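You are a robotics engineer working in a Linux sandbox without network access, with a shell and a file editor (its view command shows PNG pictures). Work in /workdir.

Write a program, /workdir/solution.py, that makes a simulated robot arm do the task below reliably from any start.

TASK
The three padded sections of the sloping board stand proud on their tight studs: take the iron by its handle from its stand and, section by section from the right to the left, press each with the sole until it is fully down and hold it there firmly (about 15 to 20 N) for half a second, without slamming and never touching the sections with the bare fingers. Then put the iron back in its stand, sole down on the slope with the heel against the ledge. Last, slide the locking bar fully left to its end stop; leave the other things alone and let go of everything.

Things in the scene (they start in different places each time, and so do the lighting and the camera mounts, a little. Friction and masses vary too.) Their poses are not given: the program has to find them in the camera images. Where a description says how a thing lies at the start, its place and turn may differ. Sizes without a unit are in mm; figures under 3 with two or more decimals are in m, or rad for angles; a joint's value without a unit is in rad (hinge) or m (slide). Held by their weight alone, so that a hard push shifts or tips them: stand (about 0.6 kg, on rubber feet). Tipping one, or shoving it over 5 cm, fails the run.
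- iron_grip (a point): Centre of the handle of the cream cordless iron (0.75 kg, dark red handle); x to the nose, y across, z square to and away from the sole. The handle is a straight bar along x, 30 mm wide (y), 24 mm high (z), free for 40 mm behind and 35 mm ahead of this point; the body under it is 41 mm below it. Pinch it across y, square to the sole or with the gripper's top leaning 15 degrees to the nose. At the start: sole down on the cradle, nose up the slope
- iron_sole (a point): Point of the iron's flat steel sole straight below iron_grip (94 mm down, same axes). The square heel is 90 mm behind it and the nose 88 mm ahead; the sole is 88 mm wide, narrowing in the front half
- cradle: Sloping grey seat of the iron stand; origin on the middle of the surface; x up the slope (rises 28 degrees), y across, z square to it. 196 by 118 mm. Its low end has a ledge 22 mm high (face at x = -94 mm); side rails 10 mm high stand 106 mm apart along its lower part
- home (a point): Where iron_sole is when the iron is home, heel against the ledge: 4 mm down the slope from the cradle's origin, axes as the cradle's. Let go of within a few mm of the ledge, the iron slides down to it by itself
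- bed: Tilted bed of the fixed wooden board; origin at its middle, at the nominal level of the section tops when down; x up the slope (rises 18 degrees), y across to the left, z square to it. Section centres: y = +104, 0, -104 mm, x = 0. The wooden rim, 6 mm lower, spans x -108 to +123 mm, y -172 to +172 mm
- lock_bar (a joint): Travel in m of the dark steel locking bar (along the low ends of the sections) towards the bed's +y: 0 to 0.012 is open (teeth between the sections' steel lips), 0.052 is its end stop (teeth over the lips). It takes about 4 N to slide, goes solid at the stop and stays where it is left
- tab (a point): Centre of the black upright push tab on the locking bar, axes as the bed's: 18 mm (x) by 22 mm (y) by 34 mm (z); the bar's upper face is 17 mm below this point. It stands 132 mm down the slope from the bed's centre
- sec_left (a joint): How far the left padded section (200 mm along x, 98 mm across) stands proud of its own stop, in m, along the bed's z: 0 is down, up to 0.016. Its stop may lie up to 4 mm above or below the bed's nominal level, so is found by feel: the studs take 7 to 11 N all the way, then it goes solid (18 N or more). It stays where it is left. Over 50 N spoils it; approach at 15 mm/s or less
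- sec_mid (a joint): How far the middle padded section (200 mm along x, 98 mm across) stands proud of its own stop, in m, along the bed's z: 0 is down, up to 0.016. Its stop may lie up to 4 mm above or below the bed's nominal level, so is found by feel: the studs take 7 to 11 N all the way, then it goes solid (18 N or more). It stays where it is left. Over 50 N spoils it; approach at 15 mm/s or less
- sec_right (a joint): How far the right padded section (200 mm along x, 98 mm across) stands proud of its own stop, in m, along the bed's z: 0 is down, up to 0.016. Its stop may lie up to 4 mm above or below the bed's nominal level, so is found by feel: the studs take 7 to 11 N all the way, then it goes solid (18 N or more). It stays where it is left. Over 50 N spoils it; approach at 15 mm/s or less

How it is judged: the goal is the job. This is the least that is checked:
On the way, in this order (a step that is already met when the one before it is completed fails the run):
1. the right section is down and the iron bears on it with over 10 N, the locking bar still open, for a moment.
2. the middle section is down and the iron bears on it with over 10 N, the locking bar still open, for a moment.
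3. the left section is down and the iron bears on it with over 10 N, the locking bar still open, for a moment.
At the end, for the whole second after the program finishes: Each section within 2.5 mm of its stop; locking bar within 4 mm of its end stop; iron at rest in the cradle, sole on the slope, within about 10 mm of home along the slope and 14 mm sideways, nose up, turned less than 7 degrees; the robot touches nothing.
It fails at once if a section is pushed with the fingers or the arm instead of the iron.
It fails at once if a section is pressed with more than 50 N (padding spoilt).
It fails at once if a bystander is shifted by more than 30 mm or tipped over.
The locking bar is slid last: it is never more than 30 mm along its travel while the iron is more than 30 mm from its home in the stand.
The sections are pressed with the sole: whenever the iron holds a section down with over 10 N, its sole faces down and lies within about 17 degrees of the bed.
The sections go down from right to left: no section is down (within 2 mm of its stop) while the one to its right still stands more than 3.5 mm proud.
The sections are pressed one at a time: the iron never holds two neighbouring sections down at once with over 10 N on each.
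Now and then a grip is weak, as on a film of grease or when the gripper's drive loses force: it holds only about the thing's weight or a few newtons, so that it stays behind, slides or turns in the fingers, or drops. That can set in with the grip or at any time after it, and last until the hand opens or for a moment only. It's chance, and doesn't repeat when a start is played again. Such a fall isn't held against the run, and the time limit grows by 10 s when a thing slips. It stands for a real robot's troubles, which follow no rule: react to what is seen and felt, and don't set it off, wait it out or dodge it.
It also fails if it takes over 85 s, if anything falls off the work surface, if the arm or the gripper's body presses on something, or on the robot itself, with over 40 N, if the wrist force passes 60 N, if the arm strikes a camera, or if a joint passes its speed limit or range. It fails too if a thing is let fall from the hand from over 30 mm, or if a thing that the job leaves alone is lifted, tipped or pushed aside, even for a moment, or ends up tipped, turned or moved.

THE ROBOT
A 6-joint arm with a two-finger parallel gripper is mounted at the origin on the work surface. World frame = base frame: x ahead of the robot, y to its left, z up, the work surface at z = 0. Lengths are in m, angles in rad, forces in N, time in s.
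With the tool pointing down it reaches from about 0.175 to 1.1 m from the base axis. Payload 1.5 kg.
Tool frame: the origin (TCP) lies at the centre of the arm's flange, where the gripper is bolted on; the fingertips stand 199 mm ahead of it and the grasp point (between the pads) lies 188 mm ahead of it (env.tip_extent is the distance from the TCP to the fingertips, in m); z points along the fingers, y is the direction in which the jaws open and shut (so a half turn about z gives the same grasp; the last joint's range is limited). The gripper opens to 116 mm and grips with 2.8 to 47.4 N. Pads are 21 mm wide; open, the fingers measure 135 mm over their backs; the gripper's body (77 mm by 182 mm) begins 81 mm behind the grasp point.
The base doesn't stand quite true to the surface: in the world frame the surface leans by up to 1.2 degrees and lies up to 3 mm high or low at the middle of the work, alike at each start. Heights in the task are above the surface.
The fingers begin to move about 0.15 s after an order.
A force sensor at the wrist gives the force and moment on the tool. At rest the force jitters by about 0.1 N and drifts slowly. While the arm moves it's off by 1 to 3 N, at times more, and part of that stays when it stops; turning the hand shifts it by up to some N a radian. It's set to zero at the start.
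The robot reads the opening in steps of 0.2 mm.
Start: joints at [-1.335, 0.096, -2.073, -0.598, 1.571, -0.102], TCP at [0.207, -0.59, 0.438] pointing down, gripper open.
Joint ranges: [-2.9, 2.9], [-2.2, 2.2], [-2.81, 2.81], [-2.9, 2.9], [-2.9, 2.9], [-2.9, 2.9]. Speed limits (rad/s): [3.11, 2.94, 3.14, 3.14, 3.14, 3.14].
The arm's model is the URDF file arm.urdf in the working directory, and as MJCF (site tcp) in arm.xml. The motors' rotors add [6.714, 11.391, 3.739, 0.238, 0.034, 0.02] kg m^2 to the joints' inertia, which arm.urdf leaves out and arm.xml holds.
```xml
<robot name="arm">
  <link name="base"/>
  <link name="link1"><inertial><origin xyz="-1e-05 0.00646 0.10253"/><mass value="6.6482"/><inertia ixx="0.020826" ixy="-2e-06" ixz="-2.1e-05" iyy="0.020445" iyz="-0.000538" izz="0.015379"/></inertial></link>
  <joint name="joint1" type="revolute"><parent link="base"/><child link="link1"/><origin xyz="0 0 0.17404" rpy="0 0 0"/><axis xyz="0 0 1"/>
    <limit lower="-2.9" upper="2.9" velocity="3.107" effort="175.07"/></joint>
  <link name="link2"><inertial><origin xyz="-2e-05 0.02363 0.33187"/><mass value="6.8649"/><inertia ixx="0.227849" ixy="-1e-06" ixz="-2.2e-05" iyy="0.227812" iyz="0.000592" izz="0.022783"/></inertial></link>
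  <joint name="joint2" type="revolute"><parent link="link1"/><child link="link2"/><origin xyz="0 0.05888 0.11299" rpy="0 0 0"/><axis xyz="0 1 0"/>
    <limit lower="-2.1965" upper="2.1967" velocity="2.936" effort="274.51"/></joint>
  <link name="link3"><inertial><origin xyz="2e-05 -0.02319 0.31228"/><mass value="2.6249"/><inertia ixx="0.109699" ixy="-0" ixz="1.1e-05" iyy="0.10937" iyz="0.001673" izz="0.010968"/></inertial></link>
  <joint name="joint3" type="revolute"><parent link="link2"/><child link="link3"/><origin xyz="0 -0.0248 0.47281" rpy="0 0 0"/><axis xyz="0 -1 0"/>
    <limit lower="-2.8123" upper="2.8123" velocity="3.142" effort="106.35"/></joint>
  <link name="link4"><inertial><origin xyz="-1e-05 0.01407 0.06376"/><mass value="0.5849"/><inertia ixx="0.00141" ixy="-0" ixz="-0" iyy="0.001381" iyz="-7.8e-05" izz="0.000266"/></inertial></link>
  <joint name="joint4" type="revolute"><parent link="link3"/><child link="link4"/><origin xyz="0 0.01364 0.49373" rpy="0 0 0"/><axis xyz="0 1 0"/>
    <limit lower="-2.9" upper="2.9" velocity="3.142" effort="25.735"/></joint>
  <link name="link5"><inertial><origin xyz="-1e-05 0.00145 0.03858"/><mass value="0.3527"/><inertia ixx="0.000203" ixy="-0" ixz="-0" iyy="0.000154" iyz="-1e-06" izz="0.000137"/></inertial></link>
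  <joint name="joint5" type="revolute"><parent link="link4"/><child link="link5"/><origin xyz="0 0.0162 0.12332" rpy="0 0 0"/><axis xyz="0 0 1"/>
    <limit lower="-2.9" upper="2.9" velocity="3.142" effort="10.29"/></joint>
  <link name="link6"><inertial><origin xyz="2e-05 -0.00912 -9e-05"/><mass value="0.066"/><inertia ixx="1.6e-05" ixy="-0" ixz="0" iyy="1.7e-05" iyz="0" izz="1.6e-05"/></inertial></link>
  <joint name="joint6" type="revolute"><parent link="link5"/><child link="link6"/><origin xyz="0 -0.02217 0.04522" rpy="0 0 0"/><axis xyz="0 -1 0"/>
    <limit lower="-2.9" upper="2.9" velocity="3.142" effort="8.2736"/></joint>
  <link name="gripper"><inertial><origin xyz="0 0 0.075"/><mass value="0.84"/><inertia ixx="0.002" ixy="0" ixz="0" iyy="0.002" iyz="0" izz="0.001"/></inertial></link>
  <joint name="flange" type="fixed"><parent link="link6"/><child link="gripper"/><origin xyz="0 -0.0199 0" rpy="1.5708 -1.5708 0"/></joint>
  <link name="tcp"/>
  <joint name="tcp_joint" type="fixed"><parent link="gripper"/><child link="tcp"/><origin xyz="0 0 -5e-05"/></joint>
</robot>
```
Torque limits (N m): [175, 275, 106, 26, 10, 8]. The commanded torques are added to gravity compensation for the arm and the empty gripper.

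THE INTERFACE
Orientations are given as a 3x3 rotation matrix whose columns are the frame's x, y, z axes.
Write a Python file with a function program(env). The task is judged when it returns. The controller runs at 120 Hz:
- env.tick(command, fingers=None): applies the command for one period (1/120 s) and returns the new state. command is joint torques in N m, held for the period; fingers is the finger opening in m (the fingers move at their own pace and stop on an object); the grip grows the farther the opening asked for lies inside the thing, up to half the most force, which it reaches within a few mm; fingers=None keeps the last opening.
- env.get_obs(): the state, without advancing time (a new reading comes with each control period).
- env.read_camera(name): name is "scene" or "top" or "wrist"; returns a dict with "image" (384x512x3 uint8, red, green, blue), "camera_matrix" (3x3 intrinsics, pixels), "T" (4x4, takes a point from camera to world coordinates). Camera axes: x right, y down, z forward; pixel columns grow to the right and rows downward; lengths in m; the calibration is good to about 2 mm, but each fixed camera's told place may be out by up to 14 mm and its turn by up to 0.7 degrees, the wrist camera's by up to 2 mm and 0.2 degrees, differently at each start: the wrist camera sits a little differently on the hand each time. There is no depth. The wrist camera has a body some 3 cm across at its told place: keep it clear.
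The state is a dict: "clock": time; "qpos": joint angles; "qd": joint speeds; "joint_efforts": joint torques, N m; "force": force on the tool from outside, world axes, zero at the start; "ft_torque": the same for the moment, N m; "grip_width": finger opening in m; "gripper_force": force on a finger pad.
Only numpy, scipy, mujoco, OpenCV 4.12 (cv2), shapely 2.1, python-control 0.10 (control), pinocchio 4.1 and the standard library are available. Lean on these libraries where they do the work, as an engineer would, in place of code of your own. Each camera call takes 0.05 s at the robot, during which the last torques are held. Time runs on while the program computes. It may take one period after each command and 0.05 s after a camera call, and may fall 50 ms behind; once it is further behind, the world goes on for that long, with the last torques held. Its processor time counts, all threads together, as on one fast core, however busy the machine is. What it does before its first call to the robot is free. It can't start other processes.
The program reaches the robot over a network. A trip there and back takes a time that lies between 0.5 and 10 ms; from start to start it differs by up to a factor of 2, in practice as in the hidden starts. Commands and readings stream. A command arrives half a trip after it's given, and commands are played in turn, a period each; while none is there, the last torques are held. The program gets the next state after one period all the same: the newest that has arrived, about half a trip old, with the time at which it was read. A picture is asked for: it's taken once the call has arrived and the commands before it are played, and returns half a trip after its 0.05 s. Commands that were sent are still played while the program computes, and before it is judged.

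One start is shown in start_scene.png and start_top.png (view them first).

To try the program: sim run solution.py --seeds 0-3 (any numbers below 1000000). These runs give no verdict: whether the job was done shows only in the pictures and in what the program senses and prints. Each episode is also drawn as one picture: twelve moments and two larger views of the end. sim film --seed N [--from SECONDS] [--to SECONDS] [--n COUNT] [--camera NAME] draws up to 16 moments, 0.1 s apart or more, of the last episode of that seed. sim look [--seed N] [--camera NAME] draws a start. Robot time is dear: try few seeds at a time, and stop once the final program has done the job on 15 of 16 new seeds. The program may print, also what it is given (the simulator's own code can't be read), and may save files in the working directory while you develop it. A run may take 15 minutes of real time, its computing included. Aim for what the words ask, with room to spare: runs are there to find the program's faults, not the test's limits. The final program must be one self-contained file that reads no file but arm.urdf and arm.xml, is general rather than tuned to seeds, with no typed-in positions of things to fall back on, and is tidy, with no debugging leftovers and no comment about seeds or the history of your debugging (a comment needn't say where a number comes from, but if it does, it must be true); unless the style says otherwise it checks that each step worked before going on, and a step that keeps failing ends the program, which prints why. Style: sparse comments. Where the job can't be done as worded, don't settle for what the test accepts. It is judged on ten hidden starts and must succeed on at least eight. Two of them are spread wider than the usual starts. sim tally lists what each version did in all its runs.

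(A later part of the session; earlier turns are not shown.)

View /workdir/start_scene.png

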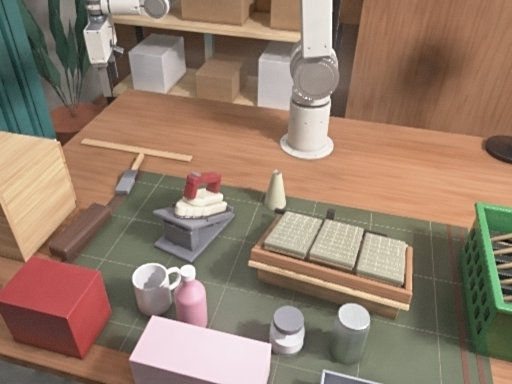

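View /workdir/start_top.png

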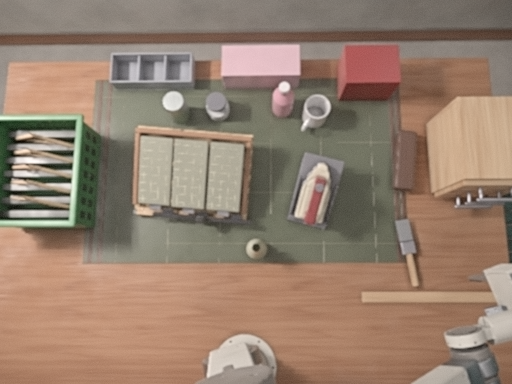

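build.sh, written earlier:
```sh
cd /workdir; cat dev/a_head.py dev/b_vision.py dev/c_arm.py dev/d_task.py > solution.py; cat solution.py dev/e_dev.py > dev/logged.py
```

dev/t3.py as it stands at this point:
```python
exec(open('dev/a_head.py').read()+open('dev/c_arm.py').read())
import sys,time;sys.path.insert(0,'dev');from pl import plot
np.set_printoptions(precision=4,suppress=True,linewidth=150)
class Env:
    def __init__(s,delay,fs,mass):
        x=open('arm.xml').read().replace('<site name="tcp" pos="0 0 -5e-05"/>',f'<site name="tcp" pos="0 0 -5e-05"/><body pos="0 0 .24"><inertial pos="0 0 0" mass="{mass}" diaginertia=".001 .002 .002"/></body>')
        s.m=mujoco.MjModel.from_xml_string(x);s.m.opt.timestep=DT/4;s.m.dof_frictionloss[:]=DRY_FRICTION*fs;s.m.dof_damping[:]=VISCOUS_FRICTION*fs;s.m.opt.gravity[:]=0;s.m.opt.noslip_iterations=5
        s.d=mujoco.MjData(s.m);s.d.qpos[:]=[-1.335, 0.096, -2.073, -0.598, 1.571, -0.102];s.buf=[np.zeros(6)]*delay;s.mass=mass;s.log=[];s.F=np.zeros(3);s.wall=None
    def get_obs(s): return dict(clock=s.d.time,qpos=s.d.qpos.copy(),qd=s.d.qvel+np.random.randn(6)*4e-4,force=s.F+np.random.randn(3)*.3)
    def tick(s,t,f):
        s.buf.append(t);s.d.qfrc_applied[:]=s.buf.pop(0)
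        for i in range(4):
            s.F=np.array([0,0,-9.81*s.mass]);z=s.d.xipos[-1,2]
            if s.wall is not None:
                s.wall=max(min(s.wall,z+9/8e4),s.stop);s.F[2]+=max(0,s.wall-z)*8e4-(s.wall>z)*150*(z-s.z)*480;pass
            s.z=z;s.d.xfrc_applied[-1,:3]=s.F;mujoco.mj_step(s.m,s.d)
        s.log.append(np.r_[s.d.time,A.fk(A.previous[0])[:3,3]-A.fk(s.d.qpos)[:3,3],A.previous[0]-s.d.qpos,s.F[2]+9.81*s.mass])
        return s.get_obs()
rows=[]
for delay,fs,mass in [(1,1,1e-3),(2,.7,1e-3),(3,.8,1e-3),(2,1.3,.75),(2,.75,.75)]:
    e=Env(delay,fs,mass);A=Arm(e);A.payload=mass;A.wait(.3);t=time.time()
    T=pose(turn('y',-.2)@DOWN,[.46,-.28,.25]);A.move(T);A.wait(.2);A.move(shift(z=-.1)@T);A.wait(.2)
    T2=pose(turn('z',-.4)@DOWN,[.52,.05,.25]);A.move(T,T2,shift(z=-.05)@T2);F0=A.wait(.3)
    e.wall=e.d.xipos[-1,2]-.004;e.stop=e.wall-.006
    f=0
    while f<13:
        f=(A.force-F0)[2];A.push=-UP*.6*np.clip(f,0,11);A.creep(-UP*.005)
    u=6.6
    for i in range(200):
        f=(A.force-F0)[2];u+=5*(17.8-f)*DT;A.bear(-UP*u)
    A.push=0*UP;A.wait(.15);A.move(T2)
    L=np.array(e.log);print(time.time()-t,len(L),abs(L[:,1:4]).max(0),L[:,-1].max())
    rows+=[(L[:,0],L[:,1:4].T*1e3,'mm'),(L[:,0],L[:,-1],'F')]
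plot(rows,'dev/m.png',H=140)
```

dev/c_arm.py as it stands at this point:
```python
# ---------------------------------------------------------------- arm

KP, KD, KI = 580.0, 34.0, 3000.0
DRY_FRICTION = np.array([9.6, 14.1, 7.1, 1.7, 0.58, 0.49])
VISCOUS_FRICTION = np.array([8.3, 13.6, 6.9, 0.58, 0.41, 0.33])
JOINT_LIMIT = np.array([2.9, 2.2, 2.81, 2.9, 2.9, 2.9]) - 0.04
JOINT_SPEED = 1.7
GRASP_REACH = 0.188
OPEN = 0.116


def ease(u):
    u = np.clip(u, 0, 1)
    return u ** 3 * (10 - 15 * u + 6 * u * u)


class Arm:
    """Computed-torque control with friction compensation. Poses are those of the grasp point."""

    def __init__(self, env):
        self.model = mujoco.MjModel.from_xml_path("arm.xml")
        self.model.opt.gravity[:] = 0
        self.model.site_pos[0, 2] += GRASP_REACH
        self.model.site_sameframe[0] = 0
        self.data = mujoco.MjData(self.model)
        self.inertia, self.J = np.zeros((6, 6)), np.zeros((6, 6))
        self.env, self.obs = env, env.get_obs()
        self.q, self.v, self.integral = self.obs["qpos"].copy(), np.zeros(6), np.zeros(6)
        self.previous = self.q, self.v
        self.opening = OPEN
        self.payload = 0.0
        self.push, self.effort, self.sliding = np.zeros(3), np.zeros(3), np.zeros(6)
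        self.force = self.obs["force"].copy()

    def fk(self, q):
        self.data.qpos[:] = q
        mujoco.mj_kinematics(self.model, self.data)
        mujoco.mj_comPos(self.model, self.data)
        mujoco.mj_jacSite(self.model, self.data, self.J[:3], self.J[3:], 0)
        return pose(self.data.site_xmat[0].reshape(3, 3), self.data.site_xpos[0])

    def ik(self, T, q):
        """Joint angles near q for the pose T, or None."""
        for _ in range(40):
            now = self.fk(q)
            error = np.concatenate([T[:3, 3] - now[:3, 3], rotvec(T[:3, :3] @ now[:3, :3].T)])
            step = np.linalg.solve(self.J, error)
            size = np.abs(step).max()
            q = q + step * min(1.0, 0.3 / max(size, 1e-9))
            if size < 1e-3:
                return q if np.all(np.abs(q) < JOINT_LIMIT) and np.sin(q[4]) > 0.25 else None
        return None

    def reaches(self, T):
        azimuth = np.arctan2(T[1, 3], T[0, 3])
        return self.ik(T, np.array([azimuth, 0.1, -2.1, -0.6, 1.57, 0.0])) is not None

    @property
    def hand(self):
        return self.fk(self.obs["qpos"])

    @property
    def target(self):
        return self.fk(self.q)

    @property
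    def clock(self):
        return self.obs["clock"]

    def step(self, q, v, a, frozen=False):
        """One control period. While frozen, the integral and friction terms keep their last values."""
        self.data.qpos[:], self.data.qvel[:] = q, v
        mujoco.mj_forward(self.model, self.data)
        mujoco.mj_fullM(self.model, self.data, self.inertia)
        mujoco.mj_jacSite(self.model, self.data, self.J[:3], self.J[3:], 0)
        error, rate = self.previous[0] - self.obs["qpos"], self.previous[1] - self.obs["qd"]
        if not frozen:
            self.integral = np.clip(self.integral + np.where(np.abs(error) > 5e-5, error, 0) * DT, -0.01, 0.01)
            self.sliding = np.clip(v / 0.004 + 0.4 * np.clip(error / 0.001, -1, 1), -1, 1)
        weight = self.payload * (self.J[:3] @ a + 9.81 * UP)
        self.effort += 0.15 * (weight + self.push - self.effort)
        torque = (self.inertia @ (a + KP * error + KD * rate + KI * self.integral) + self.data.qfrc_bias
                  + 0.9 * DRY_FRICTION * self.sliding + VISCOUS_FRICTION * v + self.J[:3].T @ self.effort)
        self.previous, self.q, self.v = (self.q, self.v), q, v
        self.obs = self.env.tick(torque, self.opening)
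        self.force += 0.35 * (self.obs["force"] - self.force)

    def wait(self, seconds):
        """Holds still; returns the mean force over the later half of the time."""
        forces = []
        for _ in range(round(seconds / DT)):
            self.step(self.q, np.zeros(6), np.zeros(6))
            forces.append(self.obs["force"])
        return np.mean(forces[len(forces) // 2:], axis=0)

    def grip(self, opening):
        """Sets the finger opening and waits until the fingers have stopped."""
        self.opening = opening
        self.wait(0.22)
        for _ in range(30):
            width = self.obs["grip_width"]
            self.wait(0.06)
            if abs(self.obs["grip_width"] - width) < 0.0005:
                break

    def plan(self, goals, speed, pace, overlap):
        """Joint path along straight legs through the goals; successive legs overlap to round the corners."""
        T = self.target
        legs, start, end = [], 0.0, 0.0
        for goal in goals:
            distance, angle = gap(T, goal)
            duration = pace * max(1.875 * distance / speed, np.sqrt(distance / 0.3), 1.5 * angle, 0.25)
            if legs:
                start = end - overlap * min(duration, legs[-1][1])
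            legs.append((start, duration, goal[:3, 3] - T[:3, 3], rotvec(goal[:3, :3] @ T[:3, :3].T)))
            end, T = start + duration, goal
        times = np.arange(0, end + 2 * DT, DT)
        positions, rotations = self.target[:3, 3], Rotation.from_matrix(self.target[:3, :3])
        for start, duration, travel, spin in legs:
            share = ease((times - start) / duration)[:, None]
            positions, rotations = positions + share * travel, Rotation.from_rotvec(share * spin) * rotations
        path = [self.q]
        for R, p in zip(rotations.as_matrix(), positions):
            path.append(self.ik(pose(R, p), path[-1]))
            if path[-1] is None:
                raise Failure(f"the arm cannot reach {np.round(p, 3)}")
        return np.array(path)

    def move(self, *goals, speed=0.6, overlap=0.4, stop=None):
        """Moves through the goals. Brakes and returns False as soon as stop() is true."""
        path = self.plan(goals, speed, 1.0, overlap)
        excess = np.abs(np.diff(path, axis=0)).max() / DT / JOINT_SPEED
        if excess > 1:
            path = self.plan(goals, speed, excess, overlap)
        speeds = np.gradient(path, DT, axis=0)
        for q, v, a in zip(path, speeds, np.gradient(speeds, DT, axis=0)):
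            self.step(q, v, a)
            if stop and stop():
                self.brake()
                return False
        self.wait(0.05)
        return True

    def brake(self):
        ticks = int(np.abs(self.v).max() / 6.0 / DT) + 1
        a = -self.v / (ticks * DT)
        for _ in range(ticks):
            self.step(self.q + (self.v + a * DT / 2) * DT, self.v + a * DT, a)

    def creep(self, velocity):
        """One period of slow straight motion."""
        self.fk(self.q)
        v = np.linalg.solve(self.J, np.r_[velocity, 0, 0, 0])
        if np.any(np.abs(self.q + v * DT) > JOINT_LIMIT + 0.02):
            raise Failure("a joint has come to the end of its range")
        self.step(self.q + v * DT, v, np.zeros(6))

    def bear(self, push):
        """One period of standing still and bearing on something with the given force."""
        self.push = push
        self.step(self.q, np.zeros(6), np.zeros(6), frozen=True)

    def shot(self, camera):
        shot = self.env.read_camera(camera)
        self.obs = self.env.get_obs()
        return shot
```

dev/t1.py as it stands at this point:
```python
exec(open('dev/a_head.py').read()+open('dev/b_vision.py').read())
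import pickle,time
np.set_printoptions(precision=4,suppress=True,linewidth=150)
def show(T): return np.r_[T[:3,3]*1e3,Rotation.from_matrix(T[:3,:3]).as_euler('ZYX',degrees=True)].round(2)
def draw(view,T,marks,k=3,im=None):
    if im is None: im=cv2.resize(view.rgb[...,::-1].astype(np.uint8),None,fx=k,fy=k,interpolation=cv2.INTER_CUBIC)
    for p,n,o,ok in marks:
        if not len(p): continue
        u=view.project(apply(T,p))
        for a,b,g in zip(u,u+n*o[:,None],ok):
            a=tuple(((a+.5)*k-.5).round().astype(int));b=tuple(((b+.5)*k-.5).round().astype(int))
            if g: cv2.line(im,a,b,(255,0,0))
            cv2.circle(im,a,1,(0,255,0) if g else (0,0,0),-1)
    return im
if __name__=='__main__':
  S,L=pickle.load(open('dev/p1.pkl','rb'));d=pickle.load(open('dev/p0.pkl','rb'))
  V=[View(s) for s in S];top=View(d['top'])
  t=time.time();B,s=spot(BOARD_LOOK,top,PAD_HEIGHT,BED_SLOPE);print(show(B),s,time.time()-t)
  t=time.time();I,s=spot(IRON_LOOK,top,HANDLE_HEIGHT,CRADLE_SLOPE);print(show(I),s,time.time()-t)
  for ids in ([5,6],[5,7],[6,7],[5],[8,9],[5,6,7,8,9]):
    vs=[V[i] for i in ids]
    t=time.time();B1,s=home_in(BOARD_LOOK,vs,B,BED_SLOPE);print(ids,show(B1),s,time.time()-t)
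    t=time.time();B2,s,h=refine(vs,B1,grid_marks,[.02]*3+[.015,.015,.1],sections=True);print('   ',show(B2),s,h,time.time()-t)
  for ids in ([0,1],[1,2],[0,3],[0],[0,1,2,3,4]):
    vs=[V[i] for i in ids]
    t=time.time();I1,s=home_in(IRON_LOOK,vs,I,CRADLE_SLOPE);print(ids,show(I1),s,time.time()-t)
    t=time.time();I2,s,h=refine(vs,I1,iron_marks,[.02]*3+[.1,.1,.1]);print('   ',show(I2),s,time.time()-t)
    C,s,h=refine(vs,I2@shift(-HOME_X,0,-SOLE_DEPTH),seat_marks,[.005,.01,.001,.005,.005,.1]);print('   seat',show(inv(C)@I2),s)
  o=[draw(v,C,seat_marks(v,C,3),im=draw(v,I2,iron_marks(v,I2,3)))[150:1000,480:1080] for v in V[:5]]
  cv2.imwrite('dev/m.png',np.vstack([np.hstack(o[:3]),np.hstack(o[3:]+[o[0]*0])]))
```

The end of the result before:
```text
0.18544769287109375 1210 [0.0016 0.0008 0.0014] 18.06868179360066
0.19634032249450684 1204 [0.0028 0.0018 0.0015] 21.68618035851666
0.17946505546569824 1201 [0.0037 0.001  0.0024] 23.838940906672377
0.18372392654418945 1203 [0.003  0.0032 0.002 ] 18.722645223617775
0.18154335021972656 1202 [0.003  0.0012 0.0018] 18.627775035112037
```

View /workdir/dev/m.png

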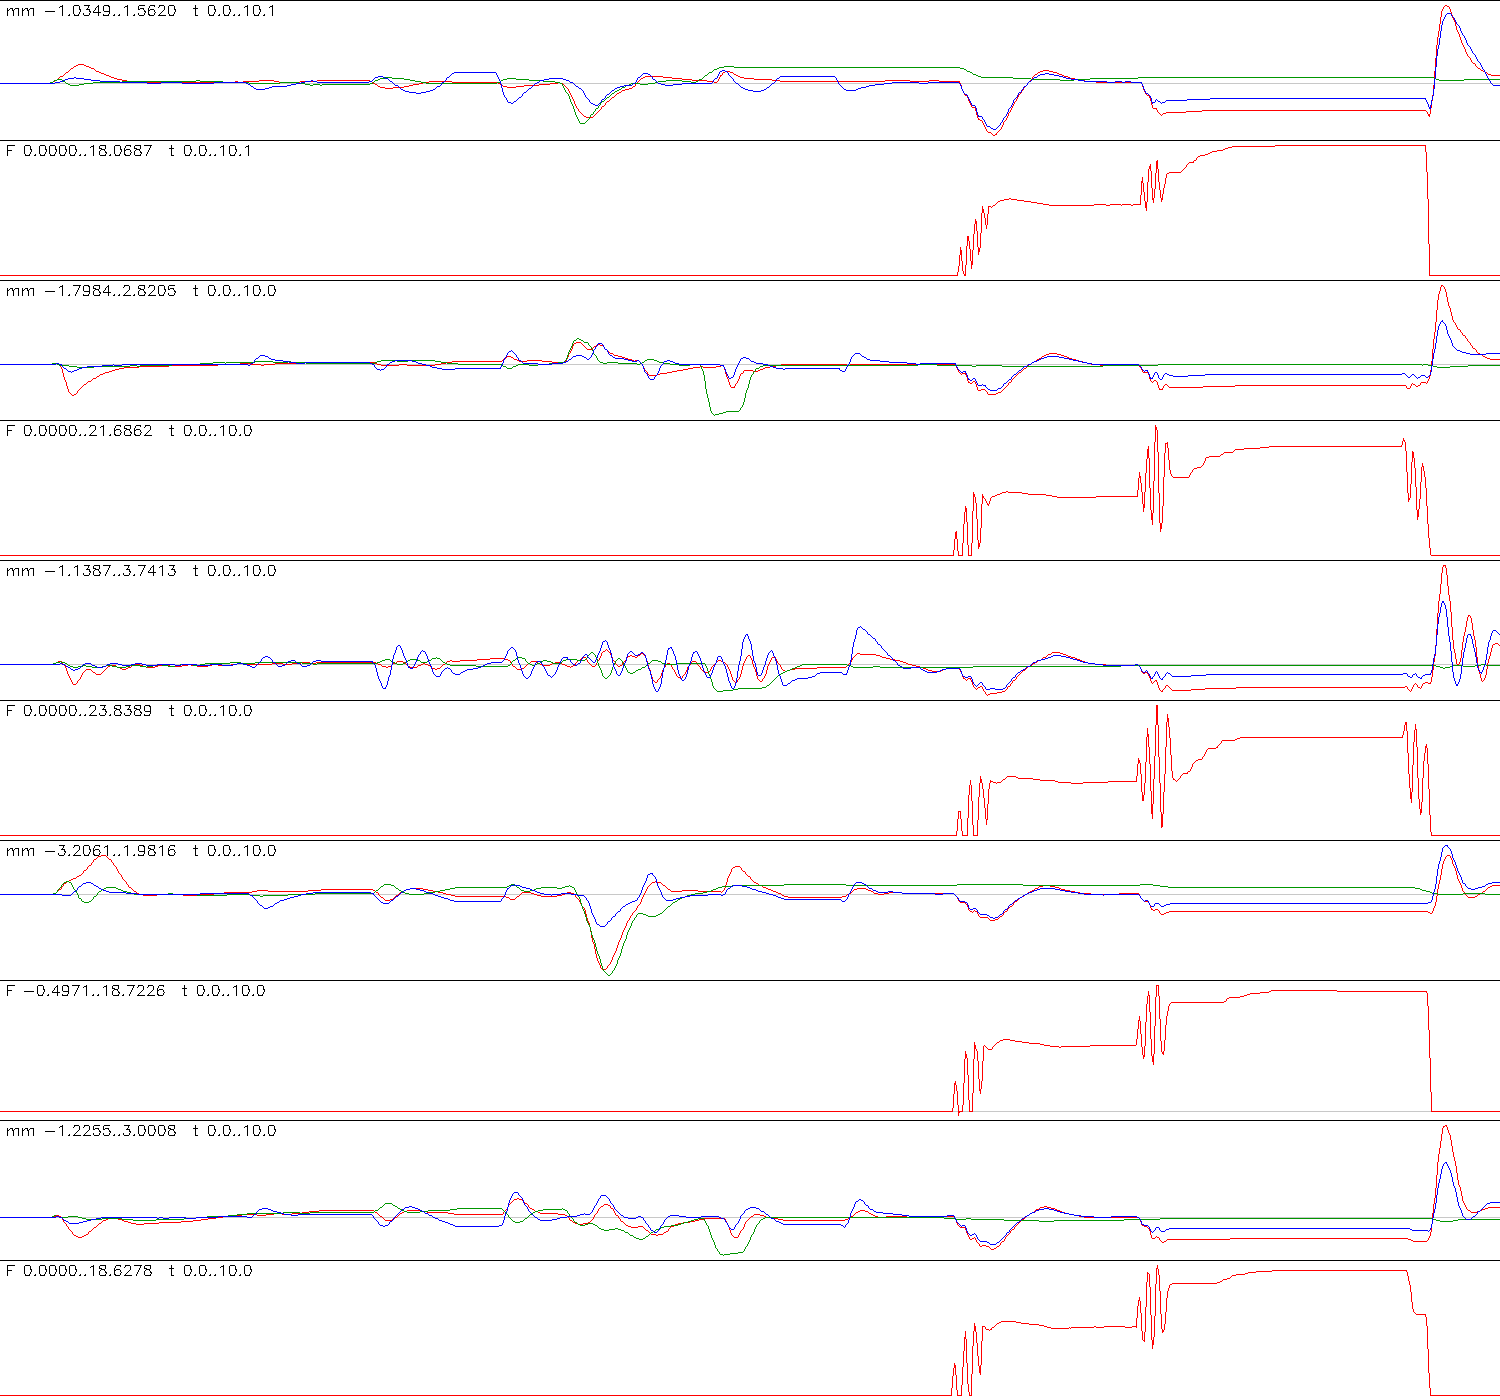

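```bash
cd /workdir; python - <<'E'
s=open('dev/c_arm.py').read()
s=s.replace("        weight = self.payload","        damping = KD / 3 if frozen else KD\n        weight = self.payload").replace("KD * rate","damping * rate")
s=s.replace("np.sqrt(distance / 0.3)","np.sqrt(distance / (0.4 * speed))")
open('dev/c_arm.py','w').write(s)
s=open('dev/b_vision.py').read()
s+='''def red_blobs(view):
    """Sight lines to the red patches that could be the handle."""
    mask = cv2.morphologyEx((view.channels[..., RED] > 0.14).astype(np.uint8), cv2.MORPH_OPEN, np.ones((3, 3)))
    _, _, stats, centres = cv2.connectedComponentsWithStats(mask)
    area = stats[1:, cv2.CC_STAT_AREA]
    return view.rays(centres[1:][(area > 500) & (area < 14000)])


def search_iron(views):
    """Pose and fit of the iron, however it lies, from two close views."""
    a, b = (view.T[:3, 3] for view in views)
    best = None, 0.0
    for u, v in itertools.product(*map(red_blobs, views)):
        s, t = np.linalg.lstsq(np.c_[u, -v], b - a, rcond=None)[0]
        centre = (a + s * u + b + t * v) / 2
        if np.linalg.norm(a + s * u - b - t * v) > 0.025 or not -0.02 < centre[2] < 0.26:
            continue
        matcher = Matcher(IRON_LOOK, views, centre, 0.004)
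        for rolls in ((-0.3, 0, 0.3), (-1.9, -1.4, -0.9, 0.9, 1.4, 1.9)):
            poses = grid(*[(-0.008, 0.008)] * 2, (0, 0.012), np.arange(-np.pi, np.pi, 0.26), span(-0.6, 0.6, 5), rolls)
            T, score = matcher.best(poses + np.r_[centre, 0, 0, 0], np.array([0.008] * 3 + [0.13, 0.15, 0.2]))
            if score > 0.5:
                T = refine(views, T, iron_marks, [0.02] * 3 + [0.3] * 3, (14, 10, 7))[0]
                best = max(best, refine(views, T, iron_marks, [0.02] * 3 + [0.3] * 3, (5, 3, 3))[:2], key=lambda f: f[1])
    return best


'''
open('dev/b_vision.py','w').write(s)
E
cat > dev/d_task.py <<'E'
# ---------------------------------------------------------------- task

IRON_MASS = 0.75
GRASP = pose(turn("y", np.radians(15)) @ DOWN, (0, 0, -0.010))  # the hand in the iron's frame
SOLE = np.array([(-0.09, -0.044, -SOLE_DEPTH), (-0.09, 0.044, -SOLE_DEPTH), (0.088, 0, -SOLE_DEPTH)])
CAMERA_DOWN = np.array([[0.0, -1, 0], [-1, 0, 0], [0, 0, -1]])
AJAR, PINCH = 0.07, 0.015
CARRY_HEIGHT = 0.185
TRAVEL_HEIGHT = 0.28
GOOD_FIT = 0.35
PRESS_FORCE = 18.0
BAR_TRAVEL = 0.052
TAB_X = -0.132  # at the end stop the tab stands in line with the middle section
TAB_TO_HAND = 0.0205  # half the tab and one finger


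class Slip(Exception):
    """The iron is not where it should be and has to be taken afresh."""


class Job:
    def __init__(self, env):
        self.arm = Arm(env)
        self.tip = env.tip_extent - GRASP_REACH
        self.wrist_mount = inv(self.arm.hand) @ self.arm.shot("wrist")["T"]
        self.bed = self.home = self.held = self.unladen = None
        self.tops = {}
        self.to_press = list(SECTIONS)

    # ---- seeing

    def snap(self):
        shot, hand, half = self.arm.shot("wrist"), self.arm.hand, self.arm.obs["grip_width"] / 2
        fingers = [grid((-0.013, 0.013), side * (half + np.array([-0.002, 0.014])), (-0.1, 0.013)) for side in (-1, 1)]
        return View(shot, [apply(hand, finger) for finger in fingers])

    def look(self, point, yaw, roll, distance, via=()):
        """Wrist picture of a point, from further forward where the arm would fold too tightly."""
        for pitch in np.arange(-0.2, 0.7, 0.1):
            R = turn("ZYX", (yaw, pitch, roll))
            hand = pose(R @ CAMERA_DOWN, point + distance * R[:, 2]) @ inv(self.wrist_mount)
            if self.arm.reaches(shift(x=-0.02) @ hand):
                self.arm.move(*via, hand)
                self.arm.wait(0.1)
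                return self.snap()
        raise Failure("there is no viewpoint within reach")

    def raised(self, T, height):
        return shift(z=max(height - T[2, 3], 0)) @ T

    def survey(self):
        """Finds the board, the stand and the iron; returns the iron's pose."""
        top = View(self.arm.shot("top"))
        board, board_score = spot(BOARD_LOOK, top, PAD_HEIGHT, BED_SLOPE)
        iron, iron_score = spot(IRON_LOOK, top, HANDLE_HEIGHT, CRADLE_SLOPE)
        print("spot", show(board), board_score, show(iron), iron_score)  #D
        if min(board_score, iron_score) < 0.45:
            raise Failure("the top camera does not show the board and the iron")
        aside = self.look(iron[:3, 3], heading(iron), -0.35, 0.36, via=[self.raised(self.arm.target, 0.33)])
        self.measure_board(board)
        for attempt in range(3):
            views = [aside, self.look(iron[:3, 3], heading(iron), 0.05 - 0.1 * attempt, 0.31)]
            guess, _ = home_in(IRON_LOOK, views, iron, CRADLE_SLOPE)
            found, fit, _ = refine(views, guess, iron_marks, [0.02] * 3 + [0.03, 0.03, 0.1], (10, 7, 5, 3, 3))
            print("iron", _, show(guess), show(found), fit)  #D
            if fit > GOOD_FIT:
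                self.home = found
                self.measure_stand(views)
                return found
        raise Failure("the iron cannot be made out in the wrist pictures")

    def measure_board(self, board):
        for attempt in range(3):
            views = [self.look(board[:3, 3] - (0.02, 0, 0), heading(board), roll - 0.12 * attempt, 0.42)
                     for roll in (-0.25, 0.15)]
            guess, score = home_in(BOARD_LOOK, views, board, BED_SLOPE)
            self.bed, fit, heights = refine(views, guess, grid_marks, [0.02] * 3 + [0.015, 0.015, 0.1], sections=True)
            print("bed", score, show(inv(guess) @ self.bed), show(self.bed), fit, heights)  #D
            if fit > 0.5 and np.abs((inv(guess) @ self.bed)[:2, 3]).max() < 0.011:
                self.tops = dict(zip(SECTIONS, heights))
                return
        raise Failure("the board cannot be made out in the wrist pictures")

    def measure_stand(self, views):
        seat = shift(-HOME_X, 0, -SOLE_DEPTH)
        cradle, fit, _ = refine(views, self.home @ seat, seat_marks, [0.01, 0.01, 0.001, 0.005, 0.005, 0.1], (10, 6, 3, 3))
        print("stand", show(inv(self.home) @ cradle @ inv(seat)), fit)  #D
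        if fit > GOOD_FIT:
            self.home = cradle @ inv(seat)

    def find_iron(self, near):
        """Pose of the iron after it has been dropped or set down near a point."""
        self.arm.opening = OPEN
        yaw, via = np.arctan2(near[1], near[0]), [self.raised(self.arm.target, TRAVEL_HEIGHT)]
        for distance, back in ((0.33, 0), (0.48, 0.05), (0.48, 0.15)):
            point = near - (back, 0, 0)
            views = [self.look(point, yaw, -0.3, distance, via), self.look(point, yaw, 0.15, distance)]
            iron, fit = search_iron(views)
            print("found", None if iron is None else show(iron), fit)  #D
            if fit > GOOD_FIT:
                return iron
            via = ()
        raise Failure("the iron has been lost from sight")

    @property
    def iron(self):
        return self.arm.hand @ inv(self.held)

    def gone(self):
        return self.arm.obs["grip_width"] < 0.026

    def check_hold(self):
        """Measures how the iron sits in the fingers, and raises Slip if that has changed."""
        if self.gone():
            raise Slip("it has left the fingers")
        view, before = self.snap(), self.iron
        slack = [0.02, 0.003, 0.02, 0.01, 0.3, 0.01]
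        iron, fit, _ = refine([view], before, iron_marks, slack, (8, 4, 3))
        if fit < 0.45:
            guesses = [before @ pose(turn("y", pitch), (x, 0, z))
                       for x, z, pitch in grid(span(-0.02, 0.02, 5), span(-0.035, 0.015, 6), span(-0.6, 0.6, 9))]
            poses = np.array([np.r_[T[:3, 3], Rotation.from_matrix(T[:3, :3]).as_euler("ZYX")] for T in guesses])
            guess, _ = Matcher(IRON_LOOK, [view], before[:3, 3], 0.002).best(poses, np.zeros(6), keep=1)
            iron, fit = max((iron, fit), refine([view], guess, iron_marks, slack, (20, 14, 8, 4, 3))[:2], key=lambda f: f[1])
        distance, angle = gap(before, iron)
        print("  hold", round(self.arm.clock, 2), show(GRASP @ inv(self.arm.hand) @ iron), round(fit, 2), round(self.arm.obs["gripper_force"], 1), self.arm.force.round(1))  #D
        if fit < 0.25:
            raise Slip("it cannot be seen in the fingers")
        self.held = inv(iron) @ self.arm.hand
        if distance > 0.004 or angle > np.radians(4):
            raise Slip(f"it has moved {1000 * distance:.0f} mm and {np.degrees(angle):.0f} degrees in the fingers")
        if self.arm.obs["gripper_force"] < 15:
            raise Slip("the grip has gone weak")
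        return view

    # ---- handling the iron

    def bring(self, *goals, speed=0.5, overlap=0.3):
        """Moves the held iron through poses, stopping if it is lost or runs into something."""
        arm = self.arm
        free = self.unladen - 9.81 * IRON_MASS * UP

        def trouble():
            return self.gone() or np.linalg.norm(arm.force - free) > 18 and arm.clock > armed

        armed = arm.clock + 0.25
        if not arm.move(*[T @ self.held for T in goals], speed=speed, overlap=overlap, stop=trouble):
            raise Slip("it has left the fingers" if self.gone() else "it has met something on the way")

    def feel(self, direction, speed, limit, travel, tare):
        """Creeps until the force against the motion passes the limit; False if it never does."""
        for _ in range(int(travel / speed / DT)):
            self.arm.creep(speed * direction)
            if (tare - self.arm.force) @ direction > limit:
                return True
            if self.held is not None and self.gone():
                raise Slip("it has left the fingers")
        return False

    def pick(self, iron):
        arm = self.arm
        if iron[2, 2] < np.cos(np.radians(45)):
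            raise Failure("the iron has fallen on its side")
        arm.opening = AJAR
        arm.move(iron @ GRASP @ shift(z=-0.06), iron @ GRASP, speed=0.4)
        self.unladen = arm.wait(0.15)
        arm.grip(PINCH)
        self.held = GRASP
        self.check_hold()
        arm.payload = IRON_MASS
        self.bring(shift(z=0.008) @ self.iron)
        arm.wait(0.15)
        self.check_hold()

    def let_go(self):
        self.arm.payload = 0.0
        self.arm.grip(AJAR)
        self.held = None

    def over_board(self):
        x, y, z = (inv(self.bed) @ self.iron)[:3, 3]
        return abs(x) < 0.04 and abs(y) < 0.14 and z > SOLE_DEPTH - 0.03 and gap(self.bed, self.iron)[1] < 0.6

    def on_section(self, name, height):
        return self.bed @ shift(0, SECTIONS[name], height + SOLE_DEPTH)

    def sole_height(self):
        return (inv(self.bed) @ self.iron)[2, 3] - SOLE_DEPTH

    def carry(self, goal):
        """Carries the iron high enough to pass over anything that stands on the table."""
        over = [shift(z=max(CARRY_HEIGHT - apply(T, SOLE)[:, 2].min(), 0)) @ T for T in (self.iron, goal)]
        self.bring(*over, goal)

    def hop(self, name):
        """Takes the iron just over the sections to the named one."""
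        height = max(self.tops.values()) + 0.009
        lowest = apply(inv(self.bed) @ self.iron, SOLE)[:, 2].min()
        self.bring(shift(*(max(height - lowest, 0) * self.bed[:3, 2])) @ self.iron, self.on_section(name, height),
                   speed=0.3, overlap=0.2)

    def press(self, name):
        arm, normal = self.arm, self.bed[:3, 2]
        if self.over_board():
            self.hop(name)
        else:
            self.carry(self.on_section(name, max(self.tops.values()) + 0.035))
        self.check_hold()
        self.bring(self.on_section(name, self.tops[name] + 0.005), speed=0.15)
        tare = arm.wait(0.25)
        floor, deadline = self.tops[name] - 0.024, arm.clock + 9
        force, push, firm, touch = 0.0, 0.0, [], None  #D
        while force < 13 and self.sole_height() > floor and not self.gone() and arm.clock < deadline:
            force = (arm.force - tare) @ normal
            push = 0.6 * np.clip(force, 0, 11)
            arm.push = -push * normal
            arm.creep(-0.006 * normal)
            if touch is None and force > 4: touch = self.sole_height()  #D
        solid = False
        while not solid and self.sole_height() > floor and not self.gone() and arm.clock < deadline:
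            force = (arm.force - tare) @ normal
            push = np.clip(push + 5 * (PRESS_FORCE - force) * DT, -50, 50)
            arm.bear(-push * normal)
            firm = firm + [self.sole_height()] if 16 < force < 20 else []
            solid = len(firm) > 84 and np.ptp(firm[-84:]) < 0.0003
        stop = self.sole_height()
        print(name, "top", round(self.tops[name] * 1e3, 1), "touch", touch and round(touch * 1e3, 1), "stop", round(stop * 1e3, 1), round(force, 1), round(push, 1), solid)  #D
        try:
            self.check_hold()
        finally:
            arm.push = np.zeros(3)
            arm.wait(0.12)
        if not solid:
            raise Slip(f"the {name} section did not go solid under it")
        self.tops[name] = stop
        print(f"The {name} section is down.")

    def seat(self):
        """Lowers the iron from just over the stand onto the slope and back against the ledge."""
        self.bring(self.home @ shift(0.006, 0, 0.004), speed=0.15)
        tare = self.arm.wait(0.25)
        if not self.feel(-self.home[:3, 2], 0.005, 3.0, 0.012, tare):
            raise Slip("it did not touch the stand")
        print("seat", show(inv(self.home) @ self.iron))  #D
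        self.feel(-self.home[:3, 0], 0.007, 3.5, (inv(self.home) @ self.iron)[0, 3] + 0.001, self.arm.wait(0.1))
        print("seat", show(inv(self.home) @ self.iron))  #D

    def put_back(self):
        self.carry(self.home @ shift(0.018, 0, 0.035))
        self.measure_stand([self.check_hold()])
        self.seat()
        self.let_go()
        self.arm.move(self.arm.target @ shift(z=-0.08))
        iron, fit, _ = refine([self.snap()], self.home, iron_marks, [0.02] * 3 + [0.05, 0.05, 0.1], (14, 8, 4, 3))
        print("final", show(inv(self.home) @ iron), fit)  #D
        if fit < GOOD_FIT or not self.is_home(iron):
            raise Slip("it has not settled in the stand")

    def is_home(self, iron):
        offset = inv(self.home @ shift(z=-SOLE_DEPTH)) @ iron @ shift(z=-SOLE_DEPTH)
        return np.all(np.abs(offset[:3, 3]) < (0.005, 0.009, 0.005)) and gap(self.home, iron)[1] < np.radians(4.5)

    def recover(self):
        """Sets the iron down if it is still in the hand, lets go and finds it again."""
        arm = self.arm
        near = (arm.hand @ inv(GRASP))[:3, 3]
        if self.held is not None:
            try:
                self.set_down()
            except Slip as why:
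                print("Again:", why)
            near = self.iron[:3, 3]
            self.let_go()
            arm.move(arm.target @ shift(z=-0.05))
        return self.find_iron(np.r_[near[:2], min(near[2], 0.16)])

    def set_down(self):
        arm = self.arm
        weight = (self.unladen - arm.wait(0.2))[2]
        print("set down: weight", weight)  #D
        if self.gone() or weight < 3:
            return
        if self.over_board():
            y = (inv(self.bed) @ self.iron)[1, 3]
            name = min(SECTIONS, key=lambda n: abs(SECTIONS[n] - y))
            self.bring(self.on_section(name, self.tops[name] + 0.004), speed=0.15)
            self.feel(-self.bed[:3, 2], 0.01, 5.0, 0.04, arm.wait(0.1))
        else:
            if np.linalg.norm((self.iron - self.home)[:2, 3]) > 0.04:
                self.carry(self.home @ shift(0.018, 0, 0.035))
            self.seat()

    # ---- the locking bar

    def lock(self):
        arm, left = self.arm, self.bed[:3, 1]
        tips = (TAB_X - 0.003, -BAR_TRAVEL - TAB_TO_HAND - 0.008, np.mean(list(self.tops.values())) + 0.012)
        for lean in np.radians((28, 36, 44)):
            start = self.bed @ pose(turn("y", lean) @ DOWN, tips) @ shift(z=-self.tip)
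            above = start @ shift(z=-0.2)
            if all(arm.reaches(shift(x=-0.01) @ T) for T in (start, above, shift(*(0.06 * left)) @ start)):
                break
        arm.opening = 0.0
        arm.move(self.raised(arm.target, TRAVEL_HEIGHT - 0.03), above, start @ shift(z=-0.04), overlap=0.3)
        tare = arm.wait(0.1)
        if not arm.move(start, speed=0.1, stop=lambda: np.linalg.norm(arm.force - tare) > 9):
            arm.move(above)
            raise Failure("the fingers met something beside the tab")
        tare = arm.wait(0.2)
        solid, first = 0, None  #D
        while solid < 6:
            short = -(inv(self.bed) @ arm.hand)[1, 3] - TAB_TO_HAND
            force = (tare - arm.force) @ left
            if short < -0.008 or (inv(self.bed) @ arm.target)[1, 3] + TAB_TO_HAND + short > 0.015:
                break
            solid = solid + 1 if force > 11 else 0
            arm.push = 0.7 * np.clip(force, 0, 11) * left
            arm.creep(np.clip(2 * short, 0.008, 0.025) * left)
        arm.push = np.zeros(3)
        print("bar", short, force, solid)  #D
        clear = shift(*(-0.012 * left)) @ arm.target
        arm.move(clear, clear @ shift(z=-0.12), overlap=0.2)
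        self.snap()  #D
        if solid < 6 or abs(short) > 0.005:
            raise Failure(f"the locking bar did not go solid at its end stop ({1000 * short:.0f} mm short)")

    def run(self):
        iron = self.survey()
        for _ in range(5):
            try:
                if self.to_press or not self.is_home(iron):
                    self.pick(iron)
                    while self.to_press:
                        self.press(self.to_press[0])
                        self.to_press.pop(0)
                    self.put_back()
                break
            except Slip as why:
                print(f"Taking the iron afresh: {why}.")
                iron = self.recover()
        else:
            raise Failure("the iron keeps slipping")
        self.lock()


def program(env):
    try:
        Job(env).run()
        print("Done.")
    except Failure as why:
        print(f"Stopped: {why}.")
E
sh dev/build.sh; sim run dev/logged.py --seeds 1-3
```

```text
seed 1: ran (55.03 s, 0.83 s of it while the program computed)
  peaks (forces smoothed over 0.04 s; joint_speed as a share of its limit): {'wrist_N': 16.7, 'joint_speed': 0.54}
  printed:
    spot [572.6 113.8  97.  -19.2 -18.    0. ] 0.782303824965523 [ 543.  -203.8  150.    -6.   -28.     0. ] 0.7956542667624826
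    bed 0.7814411467610617 [ 2.8  0.8 -2.7  0.2  0.1 -0.3] [586.7  96.1  95.9 -18.8 -17.9  -0.4] 0.9807692307692307 [ 0.0014 -0.0007 -0.0009]
    iron [] [ 555.6 -225.4  145.4   -6.2  -28.     0. ] [ 555.6 -224.2  146.6   -6.5  -27.6   -2.5] 0.603202846975089
    stand [ 2.7  4.6 -0.  -0.8  0.  -0. ] 0.6566523605150214
      hold 8.68 [ 0.   0.6  0.5 -0.  -0.4  0.9] 0.59 23.7 [2.  0.5 0.9]
      hold 9.22 [-4.9  0.8 -6.3 -0.   0.1  0.5] 0.58 23.7 [ 1.3  1.9 -2.7]
    Taking the iron afresh: it has moved 8 mm and 1 degrees in the fingers.
    set down: weight 3.1332260519036637
    seat [ 6.8 -1.   4.   0.3 -0.1 -0.2]
    seat [ 6.2 -0.2  3.8  0.2 -0.3  0. ]
    found [ 556.  -220.2  148.2   -6.5  -27.6   -1.8] 0.43350604490500866
      hold 16.38 [-0.4  0.7 -0.3 -0.3 -0.2  0.6] 0.54 23.7 [2.8 0.9 0.2]
      hold 16.91 [-0.8  0.8 -1.4 -0.3  0.   0.7] 0.58 23.7 [ 0.2  1.6 -7.6]
      hold 19.19 [-1.1  0.8 -2.  -0.2 -0.3  0.2] 0.55 23.7 [ 0.5  0.8 -8.4]
    right top 1.4 touch 0.1 stop -13.7 19.6 18.2 True
      hold 25.74 [-0.3  1.   0.3 -0.4 -0.1 -0.3] 0.51 23.7 [-3.1  6.  10.9]
    The right section is down.
      hold 27.25 [-1.2  1.  -1.9 -0.1 -0.3 -0.1] 0.56 23.7 [ 0.8  1.1 -7.7]
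    middle top -0.7 touch -2.9 stop -12.2 17.0 10.5 True
      hold 31.38 [-1.5  1.  -2.5 -0.1 -0.6 -0.6] 0.51 23.7 [-5.7  5.6  7.5]
    The middle section is down.
      hold 32.9 [-1.1  1.  -1.7 -0.  -0.3 -0.5] 0.52 23.7 [ 0.4  1.3 -7.7]
    left top -0.9 touch -3.0 stop -14.4 17.6 10.0 True
      hold 39.16 [-1.3  1.1 -1.9 -0.1 -0.4 -0.8] 0.52 23.8 [-5.9  5.3  8.4]
    The left section is down.
      hold 42.12 [-1.2  1.  -2.1 -0.2 -0.1 -0.6] 0.57 23.7 [ 0.4  1.8 -7.7]
    stand [-0.2 -1.1 -0.3  0.6  0.   0. ] 0.5956284153005464
    seat [ 6.2  0.1  0.2  0.2 -0.   0.1]
    seat [-1.1 -0.   0.1 -0.  -0.  -0. ]
    final [-3.1 -0.3  0.3 -0.1 -0.1  1.5] 0.5894206549118388
    bar 0.0010952882916907165 16.3843433258978 6
    Done.
    dev/runs/214385014.pkl
seed 2: ran (46.93 s, 0.46 s of it while the program computed)
  peaks (forces smoothed over 0.04 s; joint_speed as a share of its limit): {'wrist_N': 20.05, 'joint_speed': 0.49}
  printed:
    spot [576.7 166.9  97.  -15.6 -18.    0. ] 0.7323231428039036 [ 475.8 -196.2  150.   -14.1  -28.     0. ] 0.827253802021947
    bed 0.7605209004266813 [ 3.2  2.5  0.5 -0.6  0.  -0.9] [561.9 162.3  96.4 -15.3 -18.   -0.7] 0.9551282051282052 [ 0.0045 -0.     -0.0045]
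    iron [] [ 459.7 -199.5  148.3  -15.1  -28.     0. ] [ 460.5 -198.9  147.3  -15.3  -28.    -1.6] 0.5634782608695652
    stand [ 1.5  2.3  0.1 -0.8  0.   0. ] 0.6016949152542372
      hold 8.62 [-1.2 -0.6 -0.6 -0.4 -0.7  0.6] 0.62 23.7 [ 0.6  0.6 -1. ]
      hold 9.15 [-0.8 -0.6 -0.2 -0.4 -0.   0.6] 0.57 23.7 [ 0.1  0.3 -7.6]
      hold 11.53 [-1.6 -0.5 -1.4 -0.5 -0.5  0.5] 0.45 23.7 [-0.1  0.1 -7.6]
    right top 4.5 touch 2.6 stop -9.5 17.0 10.2 True
      hold 18.43 [-1.3 -0.6 -0.7 -0.5 -0.8  0.3] 0.48 23.7 [-6.7  4.3  7.6]
    The right section is down.
      hold 19.93 [-1.8 -0.4 -1.7 -0.5 -0.8  0.5] 0.53 23.7 [ 0.   0.2 -7.7]
    middle top -0.0 touch -2.9 stop -13.0 17.7 17.3 True
      hold 25.07 [-2.  -0.4 -1.5 -0.5 -1.5  0.3] 0.47 23.7 [-4.3  1.5  9.3]
    The middle section is down.
      hold 26.58 [-1.3 -0.5 -0.6 -0.4 -0.6  0.3] 0.49 23.7 [ 0.4 -0.8 -7.7]
    left top -4.5 touch -6.5 stop -14.2 18.5 4.9 True
      hold 30.46 [-1.6 -0.4 -1.  -0.5 -1.4  0.2] 0.47 23.7 [-8.   1.6  8.8]
    The left section is down.
      hold 33.63 [-0.4 -0.7  0.8 -0.3 -0.1  0.2] 0.53 23.7 [-0.3  0.4 -7.7]
    stand [-0.1  0.4  0.6 -0.5 -0.   0. ] 0.5873015873015873
    seat [ 6.3 -0.   0.2 -0.1 -0.1  0. ]
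    seat [-0.9  0.2  0.1 -0.2 -0.1 -0. ]
    final [-1.8  0.5  0.1  0.9  0.1  1. ] 0.5682382133995038
    bar -0.0006999387100981407 16.56522718189016 6
    Done.
    dev/runs/214385013.pkl
seed 3: ran (46.78 s, 0.47 s of it while the program computed)
  peaks (forces smoothed over 0.04 s; joint_speed as a share of its limit): {'wrist_N': 14.31, 'joint_speed': 0.54}
  printed:
    spot [552.5  90.8  97.   -5.8 -18.   -0. ] 0.7643454160147863 [ 386.  -222.9  150.   -10.7  -28.     0. ] 0.8154048751429275
    bed 0.7375602103885415 [ 2.3  2.2  3.6 -0.6  0.2 -0.1] [551.3  98.6  99.1  -5.6 -17.8   0.1] 0.9711538461538461 [-0.0006  0.0014 -0.0006]
    iron [] [ 382.4 -213.3  150.   -11.9  -28.     0. ] [ 381.2 -213.6  150.3  -13.   -28.1   -0.4] 0.49491525423728816
    stand [ 0.9  0.9  0.3 -0.2  0.   0. ] 0.5909090909090909
      hold 8.5 [-0.4 -0.1 -1.5 -0.5 -1.6 -0.7] 0.5 23.7 [ 0.2  1.4 -0.2]
      hold 9.03 [-0.4 -0.1 -1.  -0.4 -1.  -0.8] 0.48 23.7 [-0.4  0.  -8.2]
      hold 11.32 [-0.4 -0.1 -1.8 -0.5 -1.5 -0.6] 0.5 23.7 [-0.7 -0.2 -8.4]
    right top -0.6 touch -0.7 stop -13.3 17.2 6.4 True
      hold 19.18 [-0.1 -0.2  0.4 -0.4 -2.5 -0.9] 0.47 23.8 [-8.1  1.8  7.4]
    The right section is down.
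      hold 20.73 [-0.6  0.5 -1.7 -0.6 -2.5 -0.6] 0.49 23.7 [-0.5 -0.3 -8.2]
    middle top 1.4 touch 1.4 stop -9.7 18.5 5.4 True
      hold 24.77 [-0.2 -0.2  0.7 -0.4 -3.4 -0.9] 0.46 23.7 [-8.   2.9  8.7]
    The middle section is down.
      hold 26.26 [ 0.1 -0.2  0.5 -0.3 -2.9 -0.8] 0.5 23.7 [-0.5  0.2 -8.1]
    left top -0.6 touch 0.3 stop -11.2 19.6 14.2 True
      hold 31.11 [ 0.1 -0.2  1.6 -0.2 -3.7 -1.2] 0.46 23.8 [-6.1  3.3 10.4]
    The left section is down.
      hold 34.12 [ 0.1 -0.4  1.1 -0.1 -2.7 -1.1] 0.55 23.7 [-0.4 -0.1 -8.2]
    stand [-0.1 -2.5  0.1  0.6  0.   0. ] 0.6
    seat [ 6.1 -0.1  1.6  0.2 -0.1  0.1]
    seat [ 0.1 -0.2  1.6 -0.2 -0.1 -0.1]
    final [-0.6  0.4 -0.3 -0.1 -0.4 -1.2] 0.53
    bar 4.378043696677894e-05 14.648443360154607 6
    Done.
    dev/runs/214385013.pkl
seed 1 drawn, picture: /workdir/pics/film_7_1.png
seed 2 drawn, picture: /workdir/pics/film_7_2.png
seed 3 drawn, picture: /workdir/pics/film_7_3.png
3 run
```

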